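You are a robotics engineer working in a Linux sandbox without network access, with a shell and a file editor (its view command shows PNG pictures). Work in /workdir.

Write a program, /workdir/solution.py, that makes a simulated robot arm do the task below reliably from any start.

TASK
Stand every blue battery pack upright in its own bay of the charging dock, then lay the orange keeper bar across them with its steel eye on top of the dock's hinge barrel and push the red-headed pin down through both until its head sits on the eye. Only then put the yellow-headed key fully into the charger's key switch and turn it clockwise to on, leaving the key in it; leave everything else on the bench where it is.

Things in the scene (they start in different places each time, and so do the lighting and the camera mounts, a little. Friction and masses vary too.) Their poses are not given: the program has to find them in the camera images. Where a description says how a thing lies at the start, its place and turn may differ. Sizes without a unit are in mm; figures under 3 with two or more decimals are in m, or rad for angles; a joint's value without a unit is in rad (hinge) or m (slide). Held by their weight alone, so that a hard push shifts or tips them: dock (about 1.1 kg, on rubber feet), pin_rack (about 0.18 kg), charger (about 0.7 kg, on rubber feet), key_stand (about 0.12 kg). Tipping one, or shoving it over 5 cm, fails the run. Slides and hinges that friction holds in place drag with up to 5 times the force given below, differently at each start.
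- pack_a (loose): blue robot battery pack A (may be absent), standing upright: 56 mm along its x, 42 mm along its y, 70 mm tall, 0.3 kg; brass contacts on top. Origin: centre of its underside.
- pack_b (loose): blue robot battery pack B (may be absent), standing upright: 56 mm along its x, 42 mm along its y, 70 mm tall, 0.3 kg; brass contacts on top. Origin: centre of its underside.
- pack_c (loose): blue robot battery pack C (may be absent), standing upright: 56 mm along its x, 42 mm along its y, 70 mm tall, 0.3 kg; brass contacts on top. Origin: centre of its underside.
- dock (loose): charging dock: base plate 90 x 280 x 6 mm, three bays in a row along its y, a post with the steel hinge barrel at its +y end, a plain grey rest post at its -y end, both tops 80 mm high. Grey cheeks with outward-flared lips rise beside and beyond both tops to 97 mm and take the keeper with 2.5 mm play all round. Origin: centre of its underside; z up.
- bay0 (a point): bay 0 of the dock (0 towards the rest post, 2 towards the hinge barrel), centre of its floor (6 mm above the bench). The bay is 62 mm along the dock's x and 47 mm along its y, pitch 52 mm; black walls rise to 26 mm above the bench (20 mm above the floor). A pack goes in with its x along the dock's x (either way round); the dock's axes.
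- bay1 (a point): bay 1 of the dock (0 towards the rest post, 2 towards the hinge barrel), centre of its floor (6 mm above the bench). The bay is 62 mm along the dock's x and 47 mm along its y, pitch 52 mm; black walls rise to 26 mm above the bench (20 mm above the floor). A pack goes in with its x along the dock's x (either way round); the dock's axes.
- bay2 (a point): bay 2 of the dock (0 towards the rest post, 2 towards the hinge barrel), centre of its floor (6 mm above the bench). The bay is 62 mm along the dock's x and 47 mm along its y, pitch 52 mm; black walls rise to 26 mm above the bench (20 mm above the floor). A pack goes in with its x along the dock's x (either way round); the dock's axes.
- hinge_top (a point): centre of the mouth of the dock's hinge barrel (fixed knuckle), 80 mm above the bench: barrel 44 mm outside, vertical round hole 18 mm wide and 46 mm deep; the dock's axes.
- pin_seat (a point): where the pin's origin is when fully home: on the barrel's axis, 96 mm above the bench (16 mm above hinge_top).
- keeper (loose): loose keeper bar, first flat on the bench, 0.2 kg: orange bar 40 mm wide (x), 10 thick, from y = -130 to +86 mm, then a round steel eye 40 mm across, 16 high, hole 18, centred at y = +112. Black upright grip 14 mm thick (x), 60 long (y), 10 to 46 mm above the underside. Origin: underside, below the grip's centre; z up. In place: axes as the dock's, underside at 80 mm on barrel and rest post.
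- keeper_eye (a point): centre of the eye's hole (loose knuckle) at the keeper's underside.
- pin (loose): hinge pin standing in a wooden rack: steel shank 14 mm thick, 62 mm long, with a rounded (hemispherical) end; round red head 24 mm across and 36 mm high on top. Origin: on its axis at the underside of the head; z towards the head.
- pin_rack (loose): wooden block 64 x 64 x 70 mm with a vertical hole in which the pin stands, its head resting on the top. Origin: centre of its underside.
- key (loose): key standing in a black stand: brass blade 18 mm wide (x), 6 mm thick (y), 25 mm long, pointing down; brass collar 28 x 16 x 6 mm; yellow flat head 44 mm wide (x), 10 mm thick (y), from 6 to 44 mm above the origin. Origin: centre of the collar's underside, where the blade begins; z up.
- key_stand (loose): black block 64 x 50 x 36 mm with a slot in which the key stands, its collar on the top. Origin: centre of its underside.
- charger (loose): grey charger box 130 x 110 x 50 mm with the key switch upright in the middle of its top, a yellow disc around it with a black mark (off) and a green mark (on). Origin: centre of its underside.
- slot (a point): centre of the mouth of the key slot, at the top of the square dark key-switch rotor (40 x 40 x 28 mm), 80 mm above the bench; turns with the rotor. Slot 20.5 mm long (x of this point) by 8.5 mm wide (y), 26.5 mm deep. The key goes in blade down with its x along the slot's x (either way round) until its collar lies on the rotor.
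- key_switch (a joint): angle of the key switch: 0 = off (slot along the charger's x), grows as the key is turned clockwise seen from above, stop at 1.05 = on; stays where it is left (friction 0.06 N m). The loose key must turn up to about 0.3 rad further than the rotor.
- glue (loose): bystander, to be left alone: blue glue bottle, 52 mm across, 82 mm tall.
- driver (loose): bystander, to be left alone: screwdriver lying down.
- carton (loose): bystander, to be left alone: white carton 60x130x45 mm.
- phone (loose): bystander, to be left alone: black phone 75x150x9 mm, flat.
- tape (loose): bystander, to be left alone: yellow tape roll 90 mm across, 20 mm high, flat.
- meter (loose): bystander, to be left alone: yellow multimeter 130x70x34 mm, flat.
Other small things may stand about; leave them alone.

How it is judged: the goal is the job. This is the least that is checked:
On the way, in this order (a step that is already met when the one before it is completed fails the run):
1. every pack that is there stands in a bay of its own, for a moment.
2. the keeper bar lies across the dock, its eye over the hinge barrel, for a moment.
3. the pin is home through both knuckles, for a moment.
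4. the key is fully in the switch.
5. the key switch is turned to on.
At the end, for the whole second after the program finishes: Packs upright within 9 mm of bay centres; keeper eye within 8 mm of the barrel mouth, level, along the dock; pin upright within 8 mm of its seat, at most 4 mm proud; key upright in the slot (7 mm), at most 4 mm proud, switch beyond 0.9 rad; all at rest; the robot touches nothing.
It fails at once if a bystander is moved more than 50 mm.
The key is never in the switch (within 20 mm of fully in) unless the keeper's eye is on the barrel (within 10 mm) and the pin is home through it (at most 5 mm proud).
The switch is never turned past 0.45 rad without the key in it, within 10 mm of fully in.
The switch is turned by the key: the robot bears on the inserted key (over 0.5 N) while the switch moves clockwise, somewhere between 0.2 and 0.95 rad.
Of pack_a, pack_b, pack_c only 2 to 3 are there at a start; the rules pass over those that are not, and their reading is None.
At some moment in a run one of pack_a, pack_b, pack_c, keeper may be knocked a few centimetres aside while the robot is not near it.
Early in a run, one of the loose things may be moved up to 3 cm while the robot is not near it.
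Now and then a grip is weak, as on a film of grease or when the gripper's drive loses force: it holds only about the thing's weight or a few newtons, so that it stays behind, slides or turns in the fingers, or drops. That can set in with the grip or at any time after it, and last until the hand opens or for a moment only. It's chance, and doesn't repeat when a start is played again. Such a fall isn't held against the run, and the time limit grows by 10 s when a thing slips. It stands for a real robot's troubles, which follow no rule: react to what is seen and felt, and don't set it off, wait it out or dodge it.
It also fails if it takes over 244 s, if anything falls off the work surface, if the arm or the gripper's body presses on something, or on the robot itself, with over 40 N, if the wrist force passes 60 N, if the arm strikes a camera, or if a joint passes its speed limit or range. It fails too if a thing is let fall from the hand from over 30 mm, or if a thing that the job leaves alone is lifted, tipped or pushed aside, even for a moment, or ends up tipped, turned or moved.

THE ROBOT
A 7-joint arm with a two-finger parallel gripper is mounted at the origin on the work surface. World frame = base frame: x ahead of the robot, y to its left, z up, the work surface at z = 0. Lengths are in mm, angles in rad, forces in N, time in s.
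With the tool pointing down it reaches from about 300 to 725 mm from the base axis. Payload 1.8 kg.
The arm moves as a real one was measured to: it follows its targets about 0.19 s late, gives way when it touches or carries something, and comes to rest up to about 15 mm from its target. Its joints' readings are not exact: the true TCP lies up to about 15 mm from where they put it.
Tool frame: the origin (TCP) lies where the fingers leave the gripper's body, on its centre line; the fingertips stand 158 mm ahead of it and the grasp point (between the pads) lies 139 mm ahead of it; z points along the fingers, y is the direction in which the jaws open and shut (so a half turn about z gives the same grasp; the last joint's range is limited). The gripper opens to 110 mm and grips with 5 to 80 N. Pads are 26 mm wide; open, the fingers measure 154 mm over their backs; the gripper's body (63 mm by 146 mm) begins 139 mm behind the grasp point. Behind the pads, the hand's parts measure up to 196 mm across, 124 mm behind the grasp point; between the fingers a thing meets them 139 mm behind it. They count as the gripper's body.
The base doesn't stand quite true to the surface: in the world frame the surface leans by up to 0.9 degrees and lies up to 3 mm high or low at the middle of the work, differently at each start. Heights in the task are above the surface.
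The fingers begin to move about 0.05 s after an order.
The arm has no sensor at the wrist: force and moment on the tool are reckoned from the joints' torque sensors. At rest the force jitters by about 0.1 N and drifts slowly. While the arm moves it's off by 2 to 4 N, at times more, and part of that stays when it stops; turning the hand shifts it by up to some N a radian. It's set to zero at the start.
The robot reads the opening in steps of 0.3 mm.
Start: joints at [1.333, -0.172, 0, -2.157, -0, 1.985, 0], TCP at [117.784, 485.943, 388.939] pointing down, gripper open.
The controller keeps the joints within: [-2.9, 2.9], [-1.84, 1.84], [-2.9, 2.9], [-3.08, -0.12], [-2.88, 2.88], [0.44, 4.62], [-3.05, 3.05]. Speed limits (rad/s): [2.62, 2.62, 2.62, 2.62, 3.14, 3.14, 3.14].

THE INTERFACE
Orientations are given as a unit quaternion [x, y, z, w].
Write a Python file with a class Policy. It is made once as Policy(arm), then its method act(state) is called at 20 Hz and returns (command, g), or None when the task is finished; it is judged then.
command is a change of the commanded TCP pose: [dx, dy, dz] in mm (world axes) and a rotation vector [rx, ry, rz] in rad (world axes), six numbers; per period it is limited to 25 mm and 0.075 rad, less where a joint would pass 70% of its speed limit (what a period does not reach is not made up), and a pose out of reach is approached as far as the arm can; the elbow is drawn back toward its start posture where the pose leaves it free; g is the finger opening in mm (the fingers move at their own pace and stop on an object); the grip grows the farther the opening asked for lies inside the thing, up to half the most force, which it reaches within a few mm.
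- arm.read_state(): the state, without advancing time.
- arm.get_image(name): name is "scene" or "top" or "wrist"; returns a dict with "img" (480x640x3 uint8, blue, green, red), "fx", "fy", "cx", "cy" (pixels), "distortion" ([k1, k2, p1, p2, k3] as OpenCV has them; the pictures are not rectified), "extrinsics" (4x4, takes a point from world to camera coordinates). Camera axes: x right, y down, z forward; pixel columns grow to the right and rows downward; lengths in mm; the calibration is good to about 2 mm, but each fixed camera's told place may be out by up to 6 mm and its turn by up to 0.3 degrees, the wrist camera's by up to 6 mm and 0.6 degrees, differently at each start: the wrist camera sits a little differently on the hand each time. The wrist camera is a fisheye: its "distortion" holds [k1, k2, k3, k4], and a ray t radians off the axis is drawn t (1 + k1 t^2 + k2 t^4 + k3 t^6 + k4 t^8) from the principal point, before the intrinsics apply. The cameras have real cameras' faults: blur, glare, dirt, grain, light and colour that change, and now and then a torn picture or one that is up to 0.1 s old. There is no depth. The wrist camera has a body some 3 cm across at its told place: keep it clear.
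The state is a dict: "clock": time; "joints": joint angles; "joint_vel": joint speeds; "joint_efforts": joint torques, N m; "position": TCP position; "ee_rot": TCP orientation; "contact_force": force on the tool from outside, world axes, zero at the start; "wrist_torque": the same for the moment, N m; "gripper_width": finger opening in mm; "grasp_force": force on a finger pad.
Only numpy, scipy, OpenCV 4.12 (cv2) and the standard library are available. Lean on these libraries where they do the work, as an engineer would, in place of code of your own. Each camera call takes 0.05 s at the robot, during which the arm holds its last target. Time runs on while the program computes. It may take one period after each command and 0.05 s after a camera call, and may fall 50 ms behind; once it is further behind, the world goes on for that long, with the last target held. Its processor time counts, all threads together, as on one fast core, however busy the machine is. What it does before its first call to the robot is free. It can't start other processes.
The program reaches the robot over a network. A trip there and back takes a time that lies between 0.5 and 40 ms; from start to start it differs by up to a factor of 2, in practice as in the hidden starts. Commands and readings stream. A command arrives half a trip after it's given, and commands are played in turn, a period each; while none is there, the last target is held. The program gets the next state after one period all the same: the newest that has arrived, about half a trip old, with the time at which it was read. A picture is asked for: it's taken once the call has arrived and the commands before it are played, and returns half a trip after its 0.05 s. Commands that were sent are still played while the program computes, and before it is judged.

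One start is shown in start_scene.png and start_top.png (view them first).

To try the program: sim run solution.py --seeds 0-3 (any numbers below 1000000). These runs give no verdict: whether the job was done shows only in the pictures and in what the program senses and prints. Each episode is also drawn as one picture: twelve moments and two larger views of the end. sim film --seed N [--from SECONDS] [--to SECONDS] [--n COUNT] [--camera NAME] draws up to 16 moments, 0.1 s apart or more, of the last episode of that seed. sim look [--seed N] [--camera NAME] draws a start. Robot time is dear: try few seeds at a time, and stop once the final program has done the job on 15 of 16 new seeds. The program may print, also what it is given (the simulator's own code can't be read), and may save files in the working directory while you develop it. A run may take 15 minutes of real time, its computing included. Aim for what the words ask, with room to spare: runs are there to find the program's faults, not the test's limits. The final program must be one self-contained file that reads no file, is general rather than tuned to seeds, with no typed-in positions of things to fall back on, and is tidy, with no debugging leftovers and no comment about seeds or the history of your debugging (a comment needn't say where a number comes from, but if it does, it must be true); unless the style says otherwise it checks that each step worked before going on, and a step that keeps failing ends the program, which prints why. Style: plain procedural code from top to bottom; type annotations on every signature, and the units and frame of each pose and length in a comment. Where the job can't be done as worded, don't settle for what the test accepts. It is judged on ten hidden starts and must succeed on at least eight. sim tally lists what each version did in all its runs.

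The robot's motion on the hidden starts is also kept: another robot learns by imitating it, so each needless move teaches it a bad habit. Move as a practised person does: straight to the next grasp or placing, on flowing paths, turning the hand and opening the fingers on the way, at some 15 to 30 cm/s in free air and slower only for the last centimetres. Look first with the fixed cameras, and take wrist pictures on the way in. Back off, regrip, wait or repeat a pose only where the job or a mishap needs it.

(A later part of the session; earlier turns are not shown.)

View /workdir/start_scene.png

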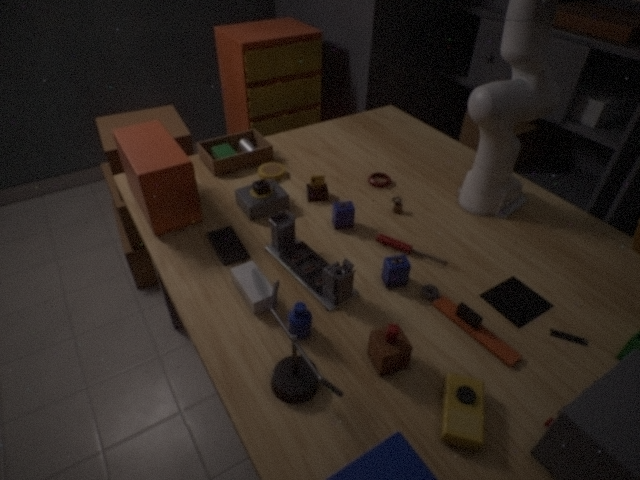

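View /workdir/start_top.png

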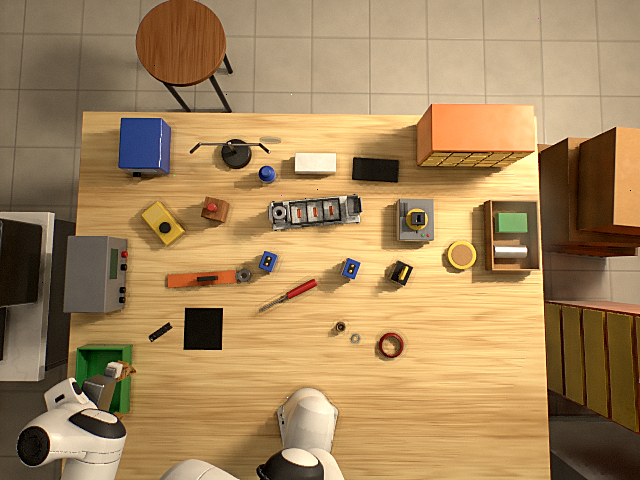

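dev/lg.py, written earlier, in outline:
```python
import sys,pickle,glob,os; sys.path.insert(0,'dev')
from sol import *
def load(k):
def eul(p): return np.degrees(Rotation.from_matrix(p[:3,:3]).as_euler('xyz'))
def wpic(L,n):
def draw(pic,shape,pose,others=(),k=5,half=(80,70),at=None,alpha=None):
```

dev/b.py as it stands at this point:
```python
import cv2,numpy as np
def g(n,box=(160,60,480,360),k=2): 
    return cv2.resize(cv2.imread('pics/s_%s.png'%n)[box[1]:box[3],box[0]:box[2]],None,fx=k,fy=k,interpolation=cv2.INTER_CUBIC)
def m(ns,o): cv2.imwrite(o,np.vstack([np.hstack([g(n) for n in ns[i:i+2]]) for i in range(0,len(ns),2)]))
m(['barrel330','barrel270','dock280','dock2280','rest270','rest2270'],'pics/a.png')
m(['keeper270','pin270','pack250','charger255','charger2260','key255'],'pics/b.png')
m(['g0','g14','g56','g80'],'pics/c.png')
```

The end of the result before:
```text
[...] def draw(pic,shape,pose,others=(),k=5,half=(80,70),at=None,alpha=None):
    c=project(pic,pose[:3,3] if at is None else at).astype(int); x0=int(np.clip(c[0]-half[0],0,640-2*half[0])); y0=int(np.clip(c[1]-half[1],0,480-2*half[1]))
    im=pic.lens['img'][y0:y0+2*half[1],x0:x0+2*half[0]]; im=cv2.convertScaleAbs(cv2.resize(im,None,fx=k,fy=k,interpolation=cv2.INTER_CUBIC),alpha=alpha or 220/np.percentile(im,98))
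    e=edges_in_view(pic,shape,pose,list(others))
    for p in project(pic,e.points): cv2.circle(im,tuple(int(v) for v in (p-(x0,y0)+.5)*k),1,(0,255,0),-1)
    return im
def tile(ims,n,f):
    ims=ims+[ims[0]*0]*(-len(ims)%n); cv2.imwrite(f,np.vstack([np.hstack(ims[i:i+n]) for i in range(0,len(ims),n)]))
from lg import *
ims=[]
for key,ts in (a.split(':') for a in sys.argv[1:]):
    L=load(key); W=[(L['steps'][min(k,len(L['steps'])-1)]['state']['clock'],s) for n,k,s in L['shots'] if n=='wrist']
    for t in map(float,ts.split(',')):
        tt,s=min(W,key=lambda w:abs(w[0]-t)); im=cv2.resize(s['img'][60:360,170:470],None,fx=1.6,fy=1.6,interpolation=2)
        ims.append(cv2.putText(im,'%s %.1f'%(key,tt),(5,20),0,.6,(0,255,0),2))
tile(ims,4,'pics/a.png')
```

```bash
cd /workdir && export OMP_NUM_THREADS=1; python3 dev/lg.py 05447 19 34 track,held | cut -c1-220
cat > dev/t30.py <<'E'
from lg import *
L=load(sys.argv[1]); t0,t1=map(float,sys.argv[2:4]); ims=[]
for t,n,k,a in L['ev']:
    if k=='track' and t0<=t<=t1:
        (nm,p0),cam,hand,start,p,cov,sh=a
        i=n if L['shots'][min(n,len(L['shots'])-1)][0]=='wrist' else n-1
        pic,h=wpic(L,n-1)
        ims.append(cv2.putText(draw(pic,DOCK,p,k=3,half=(100,100),at=apply(p,[0,60,40])),'%.1f %.2f'%(t,sh),(5,20),0,.6,(0,255,0),2))
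tile(ims[:6],3,'pics/a.png')
E
python3 dev/t30.py 05447 28.5 33
```

View /workdir/pics/a.png

```bash
cd /workdir && cat dev/p1.py
```

```text
21.82 #21 held keeper prior [  0.3   0.  171. ] fit [  0.8   0.3 174.7] [175.8   0.  -89.6] sd [0.4 0.3 2. ] share 0.73 hand [545. 112. 301.] cpu 212
21.82 #21 track dock prior [630.6 -26.7   6.5] fit [629.9 -26.4   4.7] [ 0.1 -0.4 -2.8] sd [0.2 0.6 0.9] share 0.37 hand [545. 112. 301.] cpu 212
22.79 #22 held keeper prior [  0.8   0.3 174.7] fit [  1.1   0.2 174.4] [176.9  -0.  -89.7] sd [0.4 0.2 1.7] share 0.92 hand [611.  -1. 300.] cpu 40
22.79 #22 track dock prior [630.2 -25.9   4.7] fit [630.  -26.6   6.4] [ 0.6 -1.1 -2.7] sd [0.2 0.5 1. ] share 0.40 hand [611.  -1. 300.] cpu 40
23.16 #23 held keeper prior [  0.8   0.3 174.7] fit [  1.8   0.2 174.7] [176.2  -0.  -89.7] sd [0.4 0.2 1.7] share 0.88 hand [626. -30. 298.] cpu 69
23.16 #23 track dock prior [630.  -26.6   6.3] fit [630.1 -26.    7.2] [ 0.4 -1.  -2.6] sd [0.2 0.8 1.6] share 0.36 hand [626. -30. 298.] cpu 69
26.48 #25 track pin prior [645.  257.   72.7] fit [646.6 257.   80.7] [ 0.3 -0.1  3.6] sd [0.4 0.9 2.4] share 0.60 hand [637. 211. 312.] cpu 88
26.80 #26 track pin prior [646.6 257.   80.7] fit [646.6 259.   82.5] [ 0.7 -0.8  4.7] sd [0.3 0.5 1.6] share 0.68 hand [642. 248. 307.] cpu 53
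27.11 #27 track pin prior [646.5 258.9  82. ] fit [646.  259.6  80.8] [ 0.6 -0.5  4.2] sd [0.4 0.5 1.7] share 0.75 hand [647. 253. 298.] cpu 41
29.43 #28 track dock prior [630.1 -26.2   6.6] fit [633.1 -20.9  10.2] [ 1.8 -1.2 -3. ] sd [0.4 1.  1.6] share 0.19 hand [647. 201. 378.] cpu 105
29.74 #29 track dock prior [630.1 -26.2   6.6] fit [633.4 -23.8   6. ] [ 0.5 -2.3 -2.2] sd [0.4 1.  1.6] share 0.17 hand [644. 123. 373.] cpu 110
30.05 #30 track dock prior [630.1 -26.2   6.6] fit [633.7 -17.   18.2] [ 0.7 -1.8 -1.8] sd [0.3 1.  1.6] share 0.20 hand [636.  93. 365.] cpu 318
30.44 #31 track dock prior [630.1 -26.2   6.6] fit [632.6 -24.5   8.8] [ 0.9 -2.  -2.2] sd [0.3 0.7 1.4] share 0.21 hand [633.  89. 348.] cpu 95
30.76 #32 track dock prior [630.1 -26.2   6.6] fit [632.6 -24.6   8.3] [ 0.6 -2.1 -2.1] sd [0.3 0.7 1.4] share 0.20 hand [633.  86. 347.] cpu 266
31.13 #33 track dock prior [630.1 -26.2   6.6] fit [632.6 -24.2   8.1] [ 0.4 -2.2 -2. ] sd [0.3 0.7 1.3] share 0.21 hand [633.  85. 347.] cpu 90
31.50 #34 track dock prior [630.1 -26.2   6.6] fit [633.  -21.4  12.9] [ 1.  -2.  -1.9] sd [0.3 1.1 1.8] share 0.20 hand [633.  85. 352.] cpu 112
31.82 #35 track dock prior [630.1 -26.2   6.6] fit [632.1 -24.7  10.2] [ 1.  -1.  -2.6] sd [0.3 0.7 1.3] share 0.29 hand [633.  85. 387.] cpu 261
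32.18 #36 track dock prior [632.1 -25.    9.6] fit [632.8 -24.6   9.9] [ 1.1 -1.9 -2.2] sd [0.3 0.6 1.2] share 0.26 hand [634.  85. 372.] cpu 66
```

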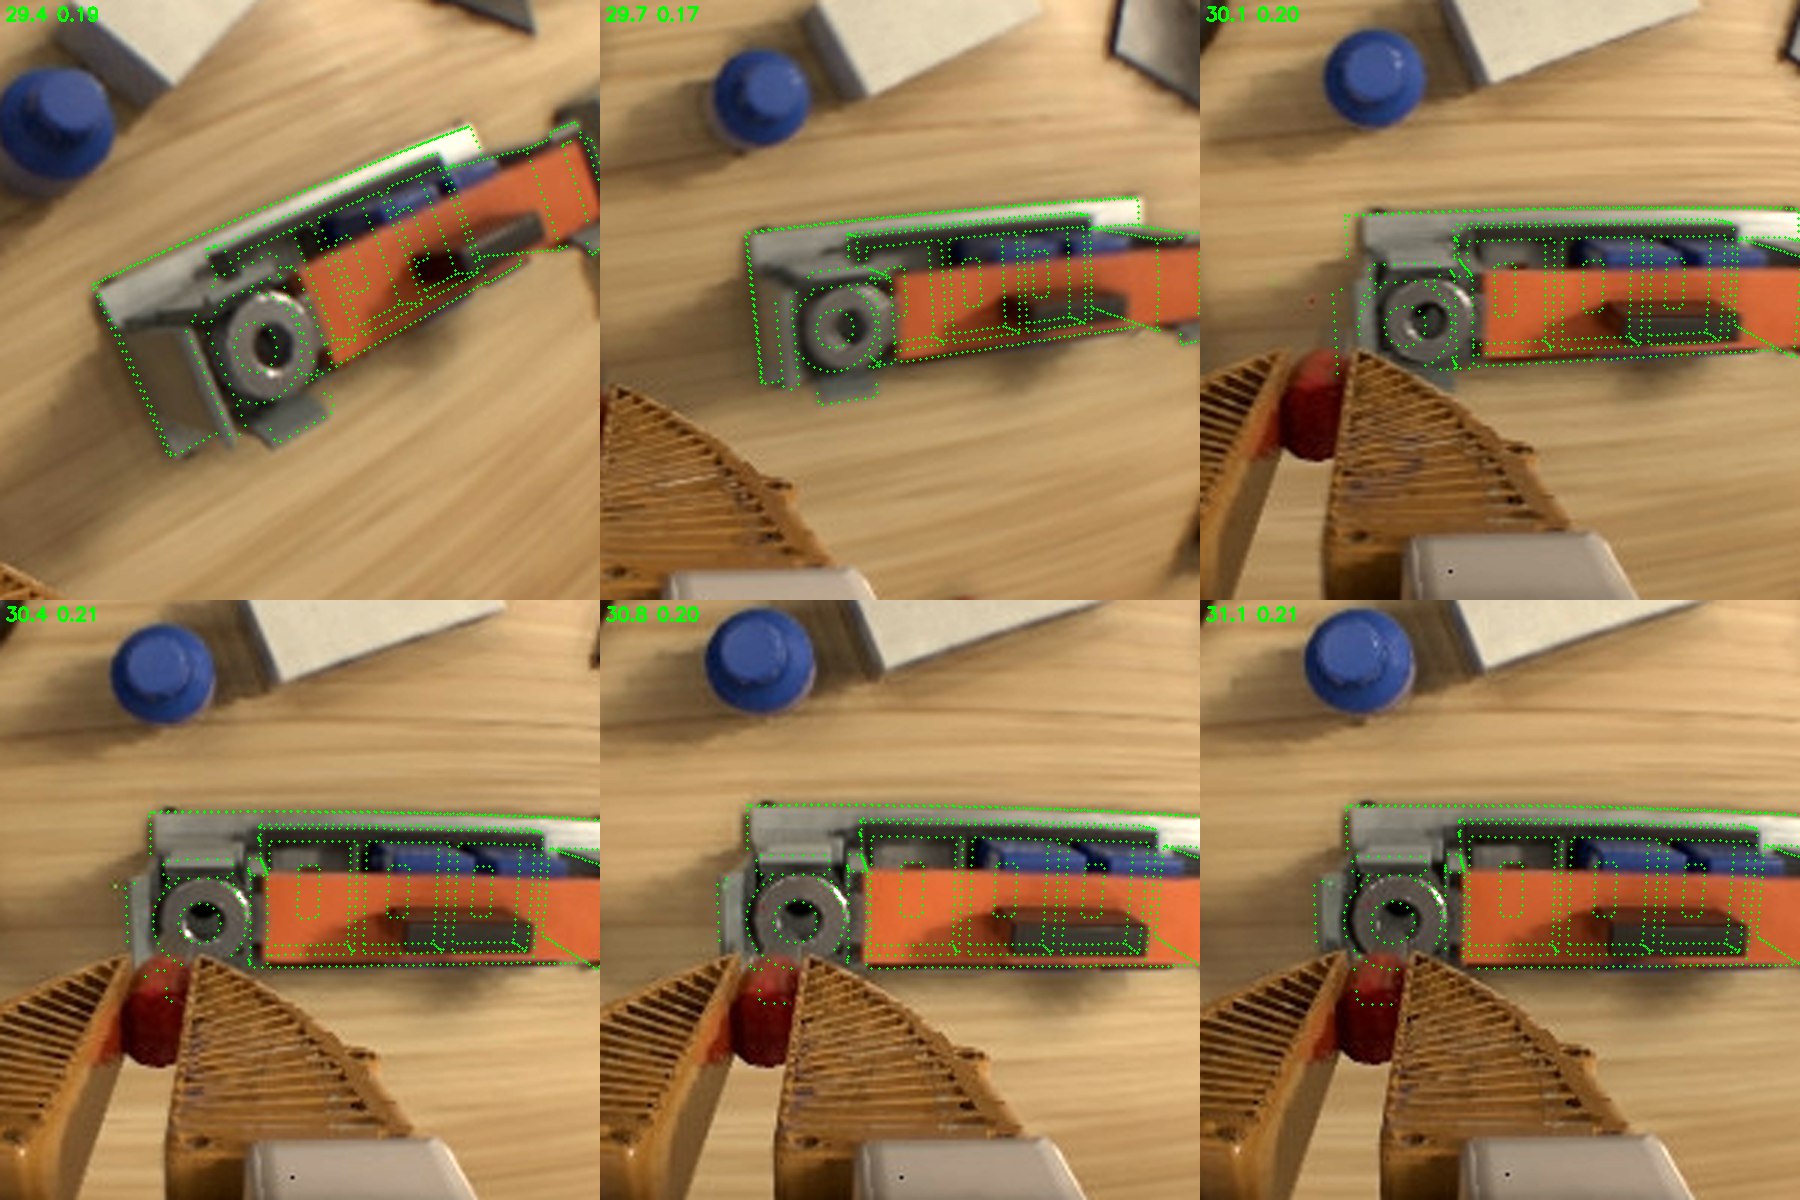

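```text
"""Load the charging dock, pin its keeper down and switch the charger on.

Units: mm, rad, s, N. A pose is a 4x4 matrix that takes a point from the frame of its thing to
the world frame (the robot's base frame, as the joints' readings give it), unless its comment
names another frame. Colours are blue, green, red.

The top camera finds the things; the wrist camera refines their poses on the way in, by fitting
the edges of a simple solid model. The whole job is one generator that yields a command a period.
"""
from __future__ import annotations

from dataclasses import dataclass, field, replace
from typing import Any, Callable, Generator

import cv2
import numpy as np
from scipy import fft
from scipy.spatial.transform import Rotation

cv2.setNumThreads(1)

Array = np.ndarray
Command = tuple[Array, float]  # change of the TCP pose (mm, rad; world axes), finger opening (mm)
Steps = Generator[Command, None, Any]  # the commands of a move; some moves return a result
Scene = list[tuple["Shape", Array]]  # shapes and their poses


# ---------------------------------------------------------------------------------- poses

def pose_of(position: Any = (0, 0, 0), turn: Any = (0, 0, 0)) -> Array:
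    """The pose with this position (mm) and rotation vector (rad)."""
    pose = np.eye(4)
    pose[:3, :3] = cv2.Rodrigues(np.array(turn, float))[0]
    pose[:3, 3] = position
    return pose


def apply(pose: Array, points: Any) -> Array:
    """Points (mm) taken from the pose's own frame to the frame it is given in."""
    return np.asarray(points, float) @ pose[:3, :3].T + pose[:3, 3]


def turned(angle: float) -> Array:
    """The pose that is turned about z (rad)."""
    return pose_of(turn=(0, 0, angle))


def turn_between(start: Array, end: Array) -> Array:
    """Rotation vector (rad, in the frame both are given in) from one pose's axes to another's."""
    return Rotation.from_matrix(end[:3, :3] @ start[:3, :3].T).as_rotvec()


def difference(start: Array, end: Array) -> Array:
    """The shift (mm) and rotation vector (rad) that `nudged` needs to get from start to end."""
    return np.r_[end[:3, 3] - start[:3, 3], turn_between(start, end)]


def nudged(pose: Array, change: Any) -> Array:
    """The pose shifted (mm) and turned about its own origin (rad), along its parent's axes."""
    result = pose_of(pose[:3, 3] + change[:3], change[3:])
    result[:3, :3] = result[:3, :3] @ pose[:3, :3]
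    return result


def yaw_of(pose: Array) -> float:
    """Heading of the pose's x axis (rad)."""
    return float(np.arctan2(pose[1, 0], pose[0, 0]))


def upright(pose: Array) -> Array:
    """The level pose with this pose's position and heading."""
    return pose_of(pose[:3, 3], (0, 0, yaw_of(pose)))


def apart(first: Array, second: Array) -> float:
    """The horizontal distance (mm) between two poses."""
    return float(np.linalg.norm((first - second)[:2, 3]))


def wrapped(angle: float, period: float = 2 * np.pi) -> float:
    """The angle (rad) brought to within half a period of zero."""
    return (angle + period / 2) % period - period / 2


def unit(vectors: Array) -> Array:
    """The vectors scaled to length one."""
    return vectors / np.maximum(np.linalg.norm(vectors, axis=-1, keepdims=True), 1e-9)


# --------------------------------------------------------------------------------- shapes

BENCH = (115, 160, 190)
SHADOW = (10, 10, 10)
BLACK = (40, 38, 36)
DARK = (66, 61, 57)
GREY = (122, 115, 110)
PLATE = (145, 145, 135)
STEEL = (160, 155, 150)
BLUE = (175, 75, 35)
ORANGE = (50, 100, 205)
COPPER = (60, 90, 165)
BRASS = (60, 125, 170)
RED = (50, 40, 185)
YELLOW = (50, 175, 190)
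WOOD = (60, 80, 130)
FINGER = (40, 70, 100)

EDGE_STEP = 4.0  # mm between samples along an edge


@dataclass(eq=False)
class Shape:
    """Boxes and upright cylinders, in mm in the frame of their thing."""
    centre: Array  # this and the next three: a row per solid
    half: Array
    is_round: Array
    colour: Array
    points: Array  # samples of the edges
    tangents: Array
    weights: Array  # how far each sample is trusted


def box(x: Any, y: Any, z: Any, colour: tuple, trust: float = 1.0) -> tuple:
    """A box; each extent (mm) is a (from, to) pair, or a size that is centred on the origin."""
    low, high = np.array([e if isinstance(e, tuple) else (-e / 2, e / 2) for e in (x, y, z)]).T
    return (low + high) / 2, (high - low) / 2, False, colour, trust


def cylinder(x: float, y: float, across: float, z: tuple, colour: tuple,
             trust: float = 1.0) -> tuple:
    """An upright cylinder about (x, y) that spans z; all in mm."""
    half = np.array([across, across, z[1] - z[0]]) / 2
    return np.array([x, y, z[0] + half[2]]), half, True, colour, trust


def edge_samples(half: Array, is_round: bool) -> tuple[Array, Array]:
    """Points (mm from its centre) and directions on a solid's edges; of a thin one, the top's."""
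    levels = (1,) if half[2] < 1 else (1, -1)
    if is_round:
        angle = np.linspace(0, 2 * np.pi, max(10, int(7 * half[0] / EDGE_STEP)), endpoint=False)
        cos, sin = np.cos(angle), np.sin(angle)
        return (np.vstack([np.c_[cos, sin, 0 * cos + level] * half for level in levels]),
                np.vstack([np.c_[-sin, cos, 0 * cos] for _ in levels]))
    points, tangents = [], []
    for axis in range(3):
        count = int(2 * half[axis] / EDGE_STEP)
        for corner in ((1, 1), (-1, 1), (1, -1), (-1, -1)):
            if axis == 2 or corner[1] in levels:
                for along in (np.arange(count) + 0.5) * 2 / max(count, 1) - 1:
                    points.append(np.insert(np.array(corner, float), axis, along) * half)
                    tangents.append(np.eye(3)[axis])
    return np.reshape(points, (-1, 3)), np.reshape(tangents, (-1, 3))


def shape_of(*solids: tuple) -> Shape:
    """The shape that is made of these boxes and cylinders."""
    centre, half, is_round, colour, trust = (np.array(column) for column in zip(*solids))
    points, tangents, weights = [], [], []
    for i in np.flatnonzero(trust):
        on_edges, along = edge_samples(half[i], is_round[i])
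        points.append(on_edges + centre[i])
        tangents.append(along)
        weights.append(np.where(on_edges[:, 2] > 0.999 * half[i, 2], 1, 0.5) * trust[i])
    return Shape(centre, half, is_round, colour.astype(float),
                 np.vstack(points), np.vstack(tangents), np.concatenate(weights))


BAY_Y = (-52.0, 0.0, 52.0)  # mm, dock frame
HINGE_Y = 112.0  # mm, dock frame and keeper frame
CHEEK_Y = ((97.0, 127.0), (-132.0, -100.0))  # mm, dock frame

# Bevelled things are drawn a little smaller than they are, as they appear in the pictures.
PACK = shape_of(box(55, 41, (0.5, 69.5), BLUE), box(30.2, 20, (69.5, 70.3), BLACK),
                cylinder(-9, 0, 9, (70, 71.5), BRASS), cylinder(9, 0, 9, (70, 71.5), BRASS),
                box(55.2, 41.2, (7.5, 15.5), BLACK, 0.5))
DOCK = shape_of(
    box(90, 280, (0, 6), PLATE),
    *(box(x, 161, (6, 26), DARK) for x in ((-38, -31), (31, 38))),
    *(box(62, (y - 2.5, y + 2.5), (6, 26), DARK, 0.4) for y in (-78, -26, 26, 78)),
    *(box(30, (y - 6, y + 6), (6, 6.4), COPPER, 2) for y in BAY_Y),
    box(50, (88, 137), (6, 60), DARK, 0), box(44, (80.5, 88.5), (26, 79), GREY, 0.5),
    cylinder(0, HINGE_Y, 43, (60, 80), STEEL), cylinder(0, HINGE_Y, 19, (80, 80.2), DARK, 2),
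    box(54, (-132, -95), (6, 80), GREY, 0.3),
    *(box(x, y, (6, 90), GREY, 0) for x in ((-27, -22.5), (22.5, 27)) for y in CHEEK_Y),
    *(box(x, y, (95.2, 97), GREY) for x in ((-32, -24), (24, 32)) for y in CHEEK_Y),
    *(box(44, y, (6, 90), GREY, 0) for y in ((134.5, 139), (-137, -132.5))),
    *(box(44, y, (95.2, 97), GREY) for y in ((136, 143.5), (-141.5, -134))))
KEEPER = shape_of(box(40, (-130, 86), (0, 10), ORANGE), box(14, 60, (10, 46), BLACK),
                  box(20, (86, 96), (0, 10), STEEL, 0), cylinder(0, HINGE_Y, 40, (0, 16), STEEL),
                  cylinder(0, HINGE_Y, 18, (16, 16.2), DARK))
PIN_HEAD = cylinder(0, 0, 22.8, (0, 36), RED)
PIN = shape_of(PIN_HEAD, cylinder(0, 0, 14, (-60, 0), STEEL, 0.5))
RACK = shape_of(PIN_HEAD, box(64, 64, (-70, 0), WOOD))  # with the pin in it, in the pin's frame
KEY_SOLIDS = (box(44, 10, (6, 44), YELLOW), box(28, 16, (0, 6), BRASS, 0.5))
KEY = shape_of(*KEY_SOLIDS, box(18, 6, (-25, 0), BRASS))
STAND = shape_of(*KEY_SOLIDS, box(64, 50, (-36, 0), BLACK))  # with the key, in the key's frame
CASE_SOLIDS = (box(130, 110, (-80, -30), GREY), cylinder(0, 0, 69, (-30, -29.5), YELLOW),
               box((8, 52), (29, 51), (-30, -29.8), DARK, 0.3))
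ROTOR_SOLIDS = (box(40, 40, (-28, 0), DARK, 2), box(23.5, 11.5, (0, 0.2), SHADOW, 3))
CASE, ROTOR = shape_of(*CASE_SOLIDS), shape_of(*ROTOR_SOLIDS)
CHARGER = shape_of(*CASE_SOLIDS, *ROTOR_SOLIDS)  # these three in the frame of the slot


def cast(shape: Shape, pose: Array, eye: Array, rays: Array) -> tuple[Array, Array]:
    """Distance (mm) and colour at which unit rays from the eye meet the shape at this pose."""
    start = ((eye - pose[:3, 3]) @ pose[:3, :3] - shape.centre).astype(np.float32)
    half = shape.half.astype(np.float32)
    rays = (rays @ pose[:3, :3] + 1e-7).astype(np.float32)
    enter, leave = [], []
    for axis in range(3):
        pace = 1 / rays[:, axis, None]
        middle, reach = -start[:, axis] * pace, half[:, axis] * np.abs(pace)
        enter.append(middle - reach)
        leave.append(middle + reach)
    side_in, side_out = np.maximum(enter[0], enter[1]), np.minimum(leave[0], leave[1])
    if shape.is_round.any():
        x, y = start[shape.is_round, 0], start[shape.is_round, 1]
        dx, dy = rays[:, 0, None], rays[:, 1, None]
        flat = dx * dx + dy * dy
        inside = half[shape.is_round, 0] ** 2 * flat - (x * dy - y * dx) ** 2
        middle, reach = -(x * dx + y * dy) / flat, np.sign(inside) * np.sqrt(np.abs(inside)) / flat
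        side_in[:, shape.is_round], side_out[:, shape.is_round] = middle - reach, middle + reach
    near = np.maximum(side_in, enter[2])
    near[(near > np.minimum(side_out, leave[2])) | (near < 0)] = np.inf
    each, solid = np.arange(len(rays)), near.argmin(axis=1)
    axis = np.argmax([along[each, solid] for along in enter], axis=0)
    axis = np.where(enter[2][each, solid] > side_in[each, solid], 2, np.minimum(axis, 1))
    upward = pose[2, axis, None] ** 2
    gloss = (1 - np.abs(rays[each, axis, None])) ** 3  # a face seen aslant mirrors the bench
    colour = shape.colour[solid] * (1 - gloss) + gloss * BENCH
    return near[each, solid], colour * (0.7 + 0.3 * upward)


def cast_all(scene: Scene, eye: Array, rays: Array) -> tuple[Array, Array]:
    """As `cast`, for several shapes at their poses, against the bench."""
    distance, colour = np.full(len(rays), np.inf), np.tile(np.array(BENCH, float), (len(rays), 1))
    for shape, pose in scene:
        hit, shade = cast(shape, pose, eye, rays)
        nearer = hit < distance
        distance[nearer], colour[nearer] = hit[nearer], shade[nearer]
    return distance, colour


# ------------------------------------------------------------------------------- pictures

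# Brightness, red against green, yellow against blue; shadows change mostly the first.
OPPONENT = np.array([[0.25, 0.25, 0.25], [0, -1, 1], [-1, 0.5, 0.5]], np.float32)


@dataclass
class Picture:
    """A camera's picture and where it was taken from."""
    image: Array  # opponent colours
    lens: dict  # the camera's calibration, as the arm tells it
    camera: Array  # pose of the camera
    clear: Array  # per pixel: not hidden by the hand


def picture_of(shot: dict, camera: Array) -> Picture:
    """What `get_image` returned, for a camera at this pose."""
    image = cv2.transform(shot["img"].astype(np.float32), OPPONENT)
    return Picture(image, shot, camera, np.ones(image.shape[:2], np.uint8))


def project(picture: Picture, points: Array) -> Array:
    """Pixels (column, row) of points given in the frame that the camera's pose is given in."""
    x, y, z = np.moveaxis((points - picture.camera[:3, 3]) @ picture.camera[:3, :3], -1, 0)
    lens, k = picture.lens, picture.lens["distortion"]
    radius = np.hypot(x, y) + 1e-9
    if len(k) == 4:
        off_axis, terms = np.arctan2(radius, z), (k[3], k[2], k[1], k[0], 1)
    else:
        off_axis, terms = radius / z, (k[4], k[1], k[0], 1)
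    scale = off_axis * np.polyval(terms, off_axis ** 2) / radius
    return np.stack([lens["fx"] * x * scale + lens["cx"], lens["fy"] * y * scale + lens["cy"]], -1)


def sample(image: Array, pixels: Array) -> Array:
    """The image at a 2D array of pixels; zero outside it."""
    return cv2.remap(image, pixels.astype(np.float32), None, cv2.INTER_LINEAR)


# --------------------------------------------------------------------------- edge fitting

@dataclass
class Edges:
    """Samples of the edges that should be in view, in the frame the camera's pose is given in."""
    points: Array  # mm
    across: Array  # unit vectors across the edge and the line of sight
    contrast: Array  # change of opponent colour expected along `across`
    weights: Array


def edges_in_view(picture: Picture, shape: Shape, pose: Array, others: Scene) -> Edges:
    """The edges of the shape at this pose that neither it, the others nor the hand hide."""
    eye = picture.camera[:3, 3]
    points, tangents, weights = [shape.points], [shape.tangents], [shape.weights]
    for i in np.flatnonzero(shape.is_round & (shape.half[:, 2] > 5)):
        toward = ((eye - pose[:3, 3]) @ pose[:3, :3] - shape.centre[i]) * (1, 1, 0)
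        aside = np.cross((0, 0, 1), unit(toward)) * shape.half[i, 0]
        heights = np.arange(2 - shape.half[i, 2], shape.half[i, 2], EDGE_STEP)
        for flank in (aside, -aside):
            points.append(shape.centre[i] + flank + np.outer(heights, (0, 0, 1)))
            tangents.append(np.tile((0, 0, 1), (len(heights), 1)))
            weights.append(np.ones(len(heights)))
    points, weights = apply(pose, np.vstack(points)), np.concatenate(weights)
    distance = np.linalg.norm(points - eye, axis=1)
    rays = (points - eye) / distance[:, None]
    across = np.cross(np.vstack(tangents) @ pose[:3, :3].T, rays)
    weights = weights * np.linalg.norm(across, axis=1)
    scene = [(shape, pose), *others]
    keep = np.flatnonzero(sample(picture.clear, project(picture, points)[None])[0])
    keep = keep[cast_all(scene, eye, rays[keep])[0] > distance[keep] - 1.5]
    points, across, distance = points[keep], unit(across[keep]), distance[keep]
    pixel = (distance / picture.lens["fx"])[:, None]
    (hit_a, colour_a), (hit_b, colour_b) = (
        cast_all(scene, eye, unit(points + side * pixel * across - eye)) for side in (0.9, -0.9))
    contrast = (colour_a - colour_b) @ OPPONENT.T
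    strength = np.linalg.norm(contrast, axis=1)
    good = (strength > 1) & (np.minimum(hit_a, hit_b) > distance - 12 * pixel[:, 0])
    weights = weights[keep] * np.clip(strength / 60, 0.2, 1)
    return Edges(points[good], across[good], contrast[good], weights[good])


def fit_edges(picture: Picture, edges: Edges, origin: Array, spread: Array,
              reach: int) -> tuple[Array, Array, float]:
    """Move the edges as one body onto those in the picture, from up to `reach` pixels away.

    Returns their shift (mm) and turn about the origin (rad), its covariance, and the share of
    the edges that was found. `spread` is the standard deviation of the move before the fit.
    """
    if len(edges.points) < 12:
        return np.zeros(6), np.diag(spread ** 2), 0.0
    pixels = project(picture, edges.points)
    per_mm = np.stack([project(picture, edges.points + axis) - pixels for axis in np.eye(3)], -1)
    sight = unit(edges.points - picture.camera[:3, 3])
    along = unit(np.einsum("nij,nj->ni", per_mm, np.cross(edges.across, sight)))
    normal = np.c_[-along[:, 1], along[:, 0]]
    normal *= np.sign(np.einsum("ni,nij,nj->n", normal, per_mm, edges.across))[:, None]
    by_shift = np.einsum("ni,nij->nj", normal, per_mm)
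    jacobian = np.c_[by_shift, np.cross(edges.points - origin, by_shift)]

    # How much the picture looks like the expected edge, at each offset along the normal.
    offsets = np.arange(-reach - 3, reach + 3.1, 0.5)
    line = pixels[:, None] + offsets[:, None] * normal[:, None]
    profile = sum(sample(picture.image, line + side * along[:, None]) for side in (-1, 0, 1)) / 3
    slope = profile[:, 4:] + profile[:, 3:-1] - profile[:, 1:-3] - profile[:, :-4]
    offsets = offsets[2:-2]
    size = np.linalg.norm(slope, axis=2)
    response = np.einsum("nkc,nc->nk", slope, unit(edges.contrast))
    vague = np.linalg.norm(edges.contrast, axis=1) < 35
    response = np.where(vague[:, None], size, np.maximum(response, 0) ** 2 / (size + 1e-6))
    response *= sample(picture.clear, line[:, 2:-2])
    floor = np.percentile(size, 35) + 1
    salience = response ** 2 / (response ** 2 + (2.5 * floor) ** 2)
    before, here, after = response[:, :-2], response[:, 1:-1], response[:, 2:]
    peak_at = offsets[1:-1] + 0.25 * (after - before) / np.maximum(2 * here - before - after, 1e-6)
    peak = np.where((here > before) & (here >= after), here, 0)
    each = np.arange(len(pixels))

    # The best of a grid of moves: across the line of sight, along it, and about the loosest axis.
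    axes = np.zeros((4, 6))
    axes[:3, :3] = np.linalg.svd(sight.mean(axis=0)[None])[2][[1, 2, 0]]
    axes[3, 3 + spread[3:].argmax()] = 1
    axes /= np.percentile(np.abs(jacobian @ axes.T), 90, axis=0)[:, None] / 1.5
    most = np.array([1, 1, 0.4, 0.4]) * reach / 1.5
    counts = np.rint(np.minimum(2 / np.linalg.norm(axes / spread, axis=1), most))
    moves = np.stack(np.meshgrid(*(np.arange(-n, n + 1) for n in counts)), -1).reshape(-1, 4) @ axes
    likeness = salience * np.sqrt(response / (response.max(axis=1, keepdims=True) + 1e-6))
    likeness = cv2.dilate(likeness, np.ones((1, 3))) * edges.weights[:, None]
    few = each[::1 + len(each) // 130]
    column = np.clip(2 * (jacobian[few] @ moves.T - offsets[0]) + 0.5, 0, len(offsets) - 1)
    change = moves[likeness[few[:, None], column.astype(int)].sum(axis=0).argmax()]

    # From there, least squares on the nearest peaks, within an ever narrower width (pixels).
    for width in (2.0, 1.6, 1.3, 1.0, 0.9, 0.8):
        miss = peak_at - (jacobian @ change)[:, None]
        chosen = (peak * np.exp(-0.5 * (miss / (1.3 * width)) ** 2)).argmax(axis=1)
        found = (salience[each, chosen + 1] * (peak[each, chosen] > 0)
                 / (1 + (miss[each, chosen] / width) ** 4))
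        weighted = jacobian.T * edges.weights * found
        covariance = np.linalg.inv(weighted @ jacobian + np.diag(spread ** -2.0))
        change = covariance @ weighted @ np.where(found > 0, peak_at[each, chosen], 0)
    return change, covariance, float(edges.weights @ found / edges.weights.sum())


def fit(picture: Picture, shape: Shape, pose: Array, others: Scene, spread: Array,
        reach: int = 6) -> tuple[Array, Array, float]:
    """The shape's pose near this one, its covariance, and the share of its edges found."""
    for _ in range(2):
        edges = edges_in_view(picture, shape, pose, others)
        change, covariance, share = fit_edges(picture, edges, pose[:3, 3], spread, reach)
        pose, reach = nudged(pose, change), 3
        if np.abs(change / (2, 2, 4, 0.03, 0.03, 0.03)).max() < 1:
            break
    return pose, covariance, share


# ------------------------------------------------------------------------------ searching

def outline(shape: Shape, pose: Array) -> Array:
    """The corners (mm) of the boxes around the solids of the shape at this pose."""
    corners = np.mgrid[-1:2:2, -1:2:2, -1:2:2].reshape(3, -1).T
    return apply(pose, (shape.centre[:, None] + corners * shape.half[:, None]).reshape(-1, 3))


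def radius_of(shape: Shape, pose: Array) -> float:
    """How far (mm) the shape at this pose reaches from the vertical through its origin."""
    return float(np.linalg.norm((outline(shape, pose) - pose[:3, 3])[:, :2], axis=1).max())


def colour_match(picture: Picture, shape: Shape, pose: Array, solid: int = 0) -> float:
    """How well, up to 1, the picture has the colour of a solid of the shape at this pose."""
    grid = np.mgrid[-1:2, -1:2, -1:2].reshape(3, -1).T * 0.6
    pixels = project(picture, apply(pose, shape.centre[solid] + grid * shape.half[solid]))[None]
    seen = sample(picture.clear, pixels)[0] @ sample(picture.image, pixels)[0]
    return float(unit(seen) @ unit(OPPONENT @ shape.colour[solid]))


def search(picture: Picture, shape: Shape, pose: Array, window: tuple[float, float],
           turns: Array, cell: float, count: int = 1) -> list[tuple[float, Array]]:
    """The best matches (correlation, pose) of the shape within `window` (mm; x, y) of this pose.

    It is tried at each of the turns (rad about the vertical), on a level grid of `cell` mm.
    """
    eye = picture.camera[:3, 3]
    poses = [nudged(pose, (0, 0, 0, 0, 0, turn)) for turn in turns]
    corners = np.vstack([outline(shape, turned) for turned in poses])
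    level = 0.7 * corners[:, 2].max()
    seen = (eye + (corners - eye) * (level - eye[2]) / (corners[:, 2:] - eye[2]))[:, :2]
    low, size = seen.min(axis=0) - 2 * cell, (np.ptp(seen, axis=0) / cell).astype(int) + 6
    span = np.ceil(np.array(window) / cell).astype(int)
    places = np.moveaxis(np.indices((*size + 2 * span, 1))[..., 0], 0, -1)
    places = (places - np.r_[span, 0]) * cell + np.r_[low, level]
    pixels = project(picture, places)
    clear = sample(picture.clear, pixels) > 0
    if clear.mean() < 0.3:
        return []
    view = sum(sample(picture.image, project(picture, places + cell * np.array(corner)))
               for corner in ((0.3, 0.3, 0), (0.3, -0.3, 0), (-0.3, 0.3, 0), (-0.3, -0.3, 0))) / 4
    view = np.moveaxis(view - np.median(view[clear][::5], axis=0), 2, 0) * clear
    padded = [fft.next_fast_len(n, True) for n in clear.shape]
    spectra = fft.rfft2(np.array([*view, (view ** 2).sum(axis=0), clear], np.float32), padded)
    rays = unit(places[span[0]:span[0] + size[0], span[1]:span[1] + size[1]] - eye).reshape(-1, 3)
    scores = []
    for turned in poses:
        distance, colour = cast_all([(shape, turned)], eye, rays)
        inside = cv2.dilate(np.isfinite(distance).reshape(size).astype(np.float32),
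                            cv2.getStructuringElement(cv2.MORPH_ELLIPSE, (5, 5)))
        pattern = np.array([cv2.GaussianBlur(layer.reshape(size), (3, 3), 0.6)
                            for layer in OPPONENT @ colour.T.astype(np.float32)])
        pattern = (pattern - pattern[:, inside > 0].mean(axis=1)[:, None, None]) * inside
        layers = np.array([*pattern, (pattern ** 2).sum(axis=0), inside]) / inside.sum()
        kernels = fft.rfft2(layers, padded).conj()
        # Correlation over the clear cells only, marked down where few of them are.
        products = np.array([*spectra[:4] * kernels[4], *spectra[4] * kernels,
                             (spectra[:3] * kernels[:3]).sum(axis=0)])
        sums = fft.irfft2(products, padded)[:, :2 * span[0] + 1, :2 * span[1] + 1]
        shown = np.clip(sums[8], 0.2, 1)
        of_view, of_pattern, (_, joint) = np.split(sums / shown, (4, 8))
        variances = [np.abs(mean[3] - (mean[:3] ** 2).sum(axis=0)) + 30
                     for mean in (of_view, of_pattern)]
        covariance = joint - (of_view[:3] * of_pattern[:3]).sum(axis=0)
        scores.append(covariance / np.sqrt(variances[0] * variances[1]) * shown ** 0.25)
    score, turn_at = np.max(scores, axis=0), np.argmax(scores, axis=0)
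    matches = []
    for _ in range(count):
        row, column = np.unravel_index(score.argmax(), score.shape)
        shift = (np.array([row, column]) - span) * cell
        matches.append((float(score[row, column]),
                        nudged(poses[turn_at[row, column]], np.r_[shift, 0, 0, 0, 0])))
        cv2.circle(score, (int(column), int(row)), int(40 / cell), -1, -1)
    return matches


# ------------------------------------------------------------------- the hand in the picture

# Points on a finger: (x, distance from its pad's face, z), mm, tool frame. Each line comes with
# the colours on its two sides: first the pad's outline, then that of the dark ribbed hollow.
FINGER_LINES = ((((12.4, 0.3, 157), (-12.7, 0.3, 157), (-12.7, 0.3, 70)), FINGER, BENCH),
                (((12.4, 31.5, 55), (12.4, 26.5, 85), (12.4, 18.6, 115)), SHADOW, FINGER),
                (((12.4, 1.8, 140), (12.4, 1.8, 50)), SHADOW, FINGER))
FINGER_HULL = ((0, 159), (18, 124), (41, 76), (47, 15), (0, 15))  # mm from the pad's face, tool z
PAD_HALF = 13.0  # mm, tool x


def hide(picture: Picture, points: Array) -> None:
    """Mark the pixels that the hull of these points (mm) covers."""
    hull = cv2.convexHull(np.rint(project(picture, points)).astype(np.int32))
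    cv2.fillConvexPoly(picture.clear, hull, 0)
    cv2.polylines(picture.clear, [hull], True, 0, 4)


def hide_hand(picture: Picture, hand: Array, opening: float) -> None:
    """Mark the pixels that the fingers and the gripper's body cover; `hand` is the TCP's pose."""
    for side in (-1, 1):
        hide(picture, apply(hand, [(x, side * (opening / 2 + y), z)
                                   for y, z in FINGER_HULL for x in (-PAD_HALF, PAD_HALF)]))
    rim = project(picture, apply(hand, [(33, y, -13) for y in range(-90, 91, 15)]))
    body = np.vstack([rim, (640, rim[-1, 1]), (640, 480), (0, 480), (0, rim[0, 1])])
    cv2.fillPoly(picture.clear, [body.astype(np.int32)], 0)


def finger_edges(eye: Array, opening: float) -> Edges:
    """The edges of the fingers at this opening as seen from the eye; mm, tool frame."""
    points, across, contrast = [], [], []
    for side in (-1, 1):
        for corners, inner, outer in FINGER_LINES:
            corners = np.add(corners, (0, opening / 2, 0)) * (1, side, 1)
            for start, end in zip(corners, corners[1:]):
                count = int(np.linalg.norm((end - start) * (1, 1, 0.4)) / 1.2)
                points.append(start + np.outer((np.arange(count) + 0.5) / count, end - start))
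                across.append(side * unit(np.cross(end - start, points[-1] - eye)))
                contrast += [OPPONENT @ np.subtract(inner, outer)] * count
    return Edges(np.vstack(points), np.vstack(across), np.array(contrast), np.ones(len(contrast)))


def wrist_mount(shot: dict, told: Array, opening: float) -> tuple[Array, float]:
    """The wrist camera's pose in the tool frame, from the fingers; and the share of them found."""
    eye = told[:3, 3]
    picture, edges = picture_of(shot, told), finger_edges(eye, opening)
    for reach in (13, 4, 3):
        change, _, share = fit_edges(picture, edges, eye, np.repeat([3.5, 0.003], 3), reach)
        undo = pose_of(eye) @ np.linalg.inv(nudged(pose_of(eye), change))
        picture.camera = undo @ picture.camera
    return picture.camera, share
```

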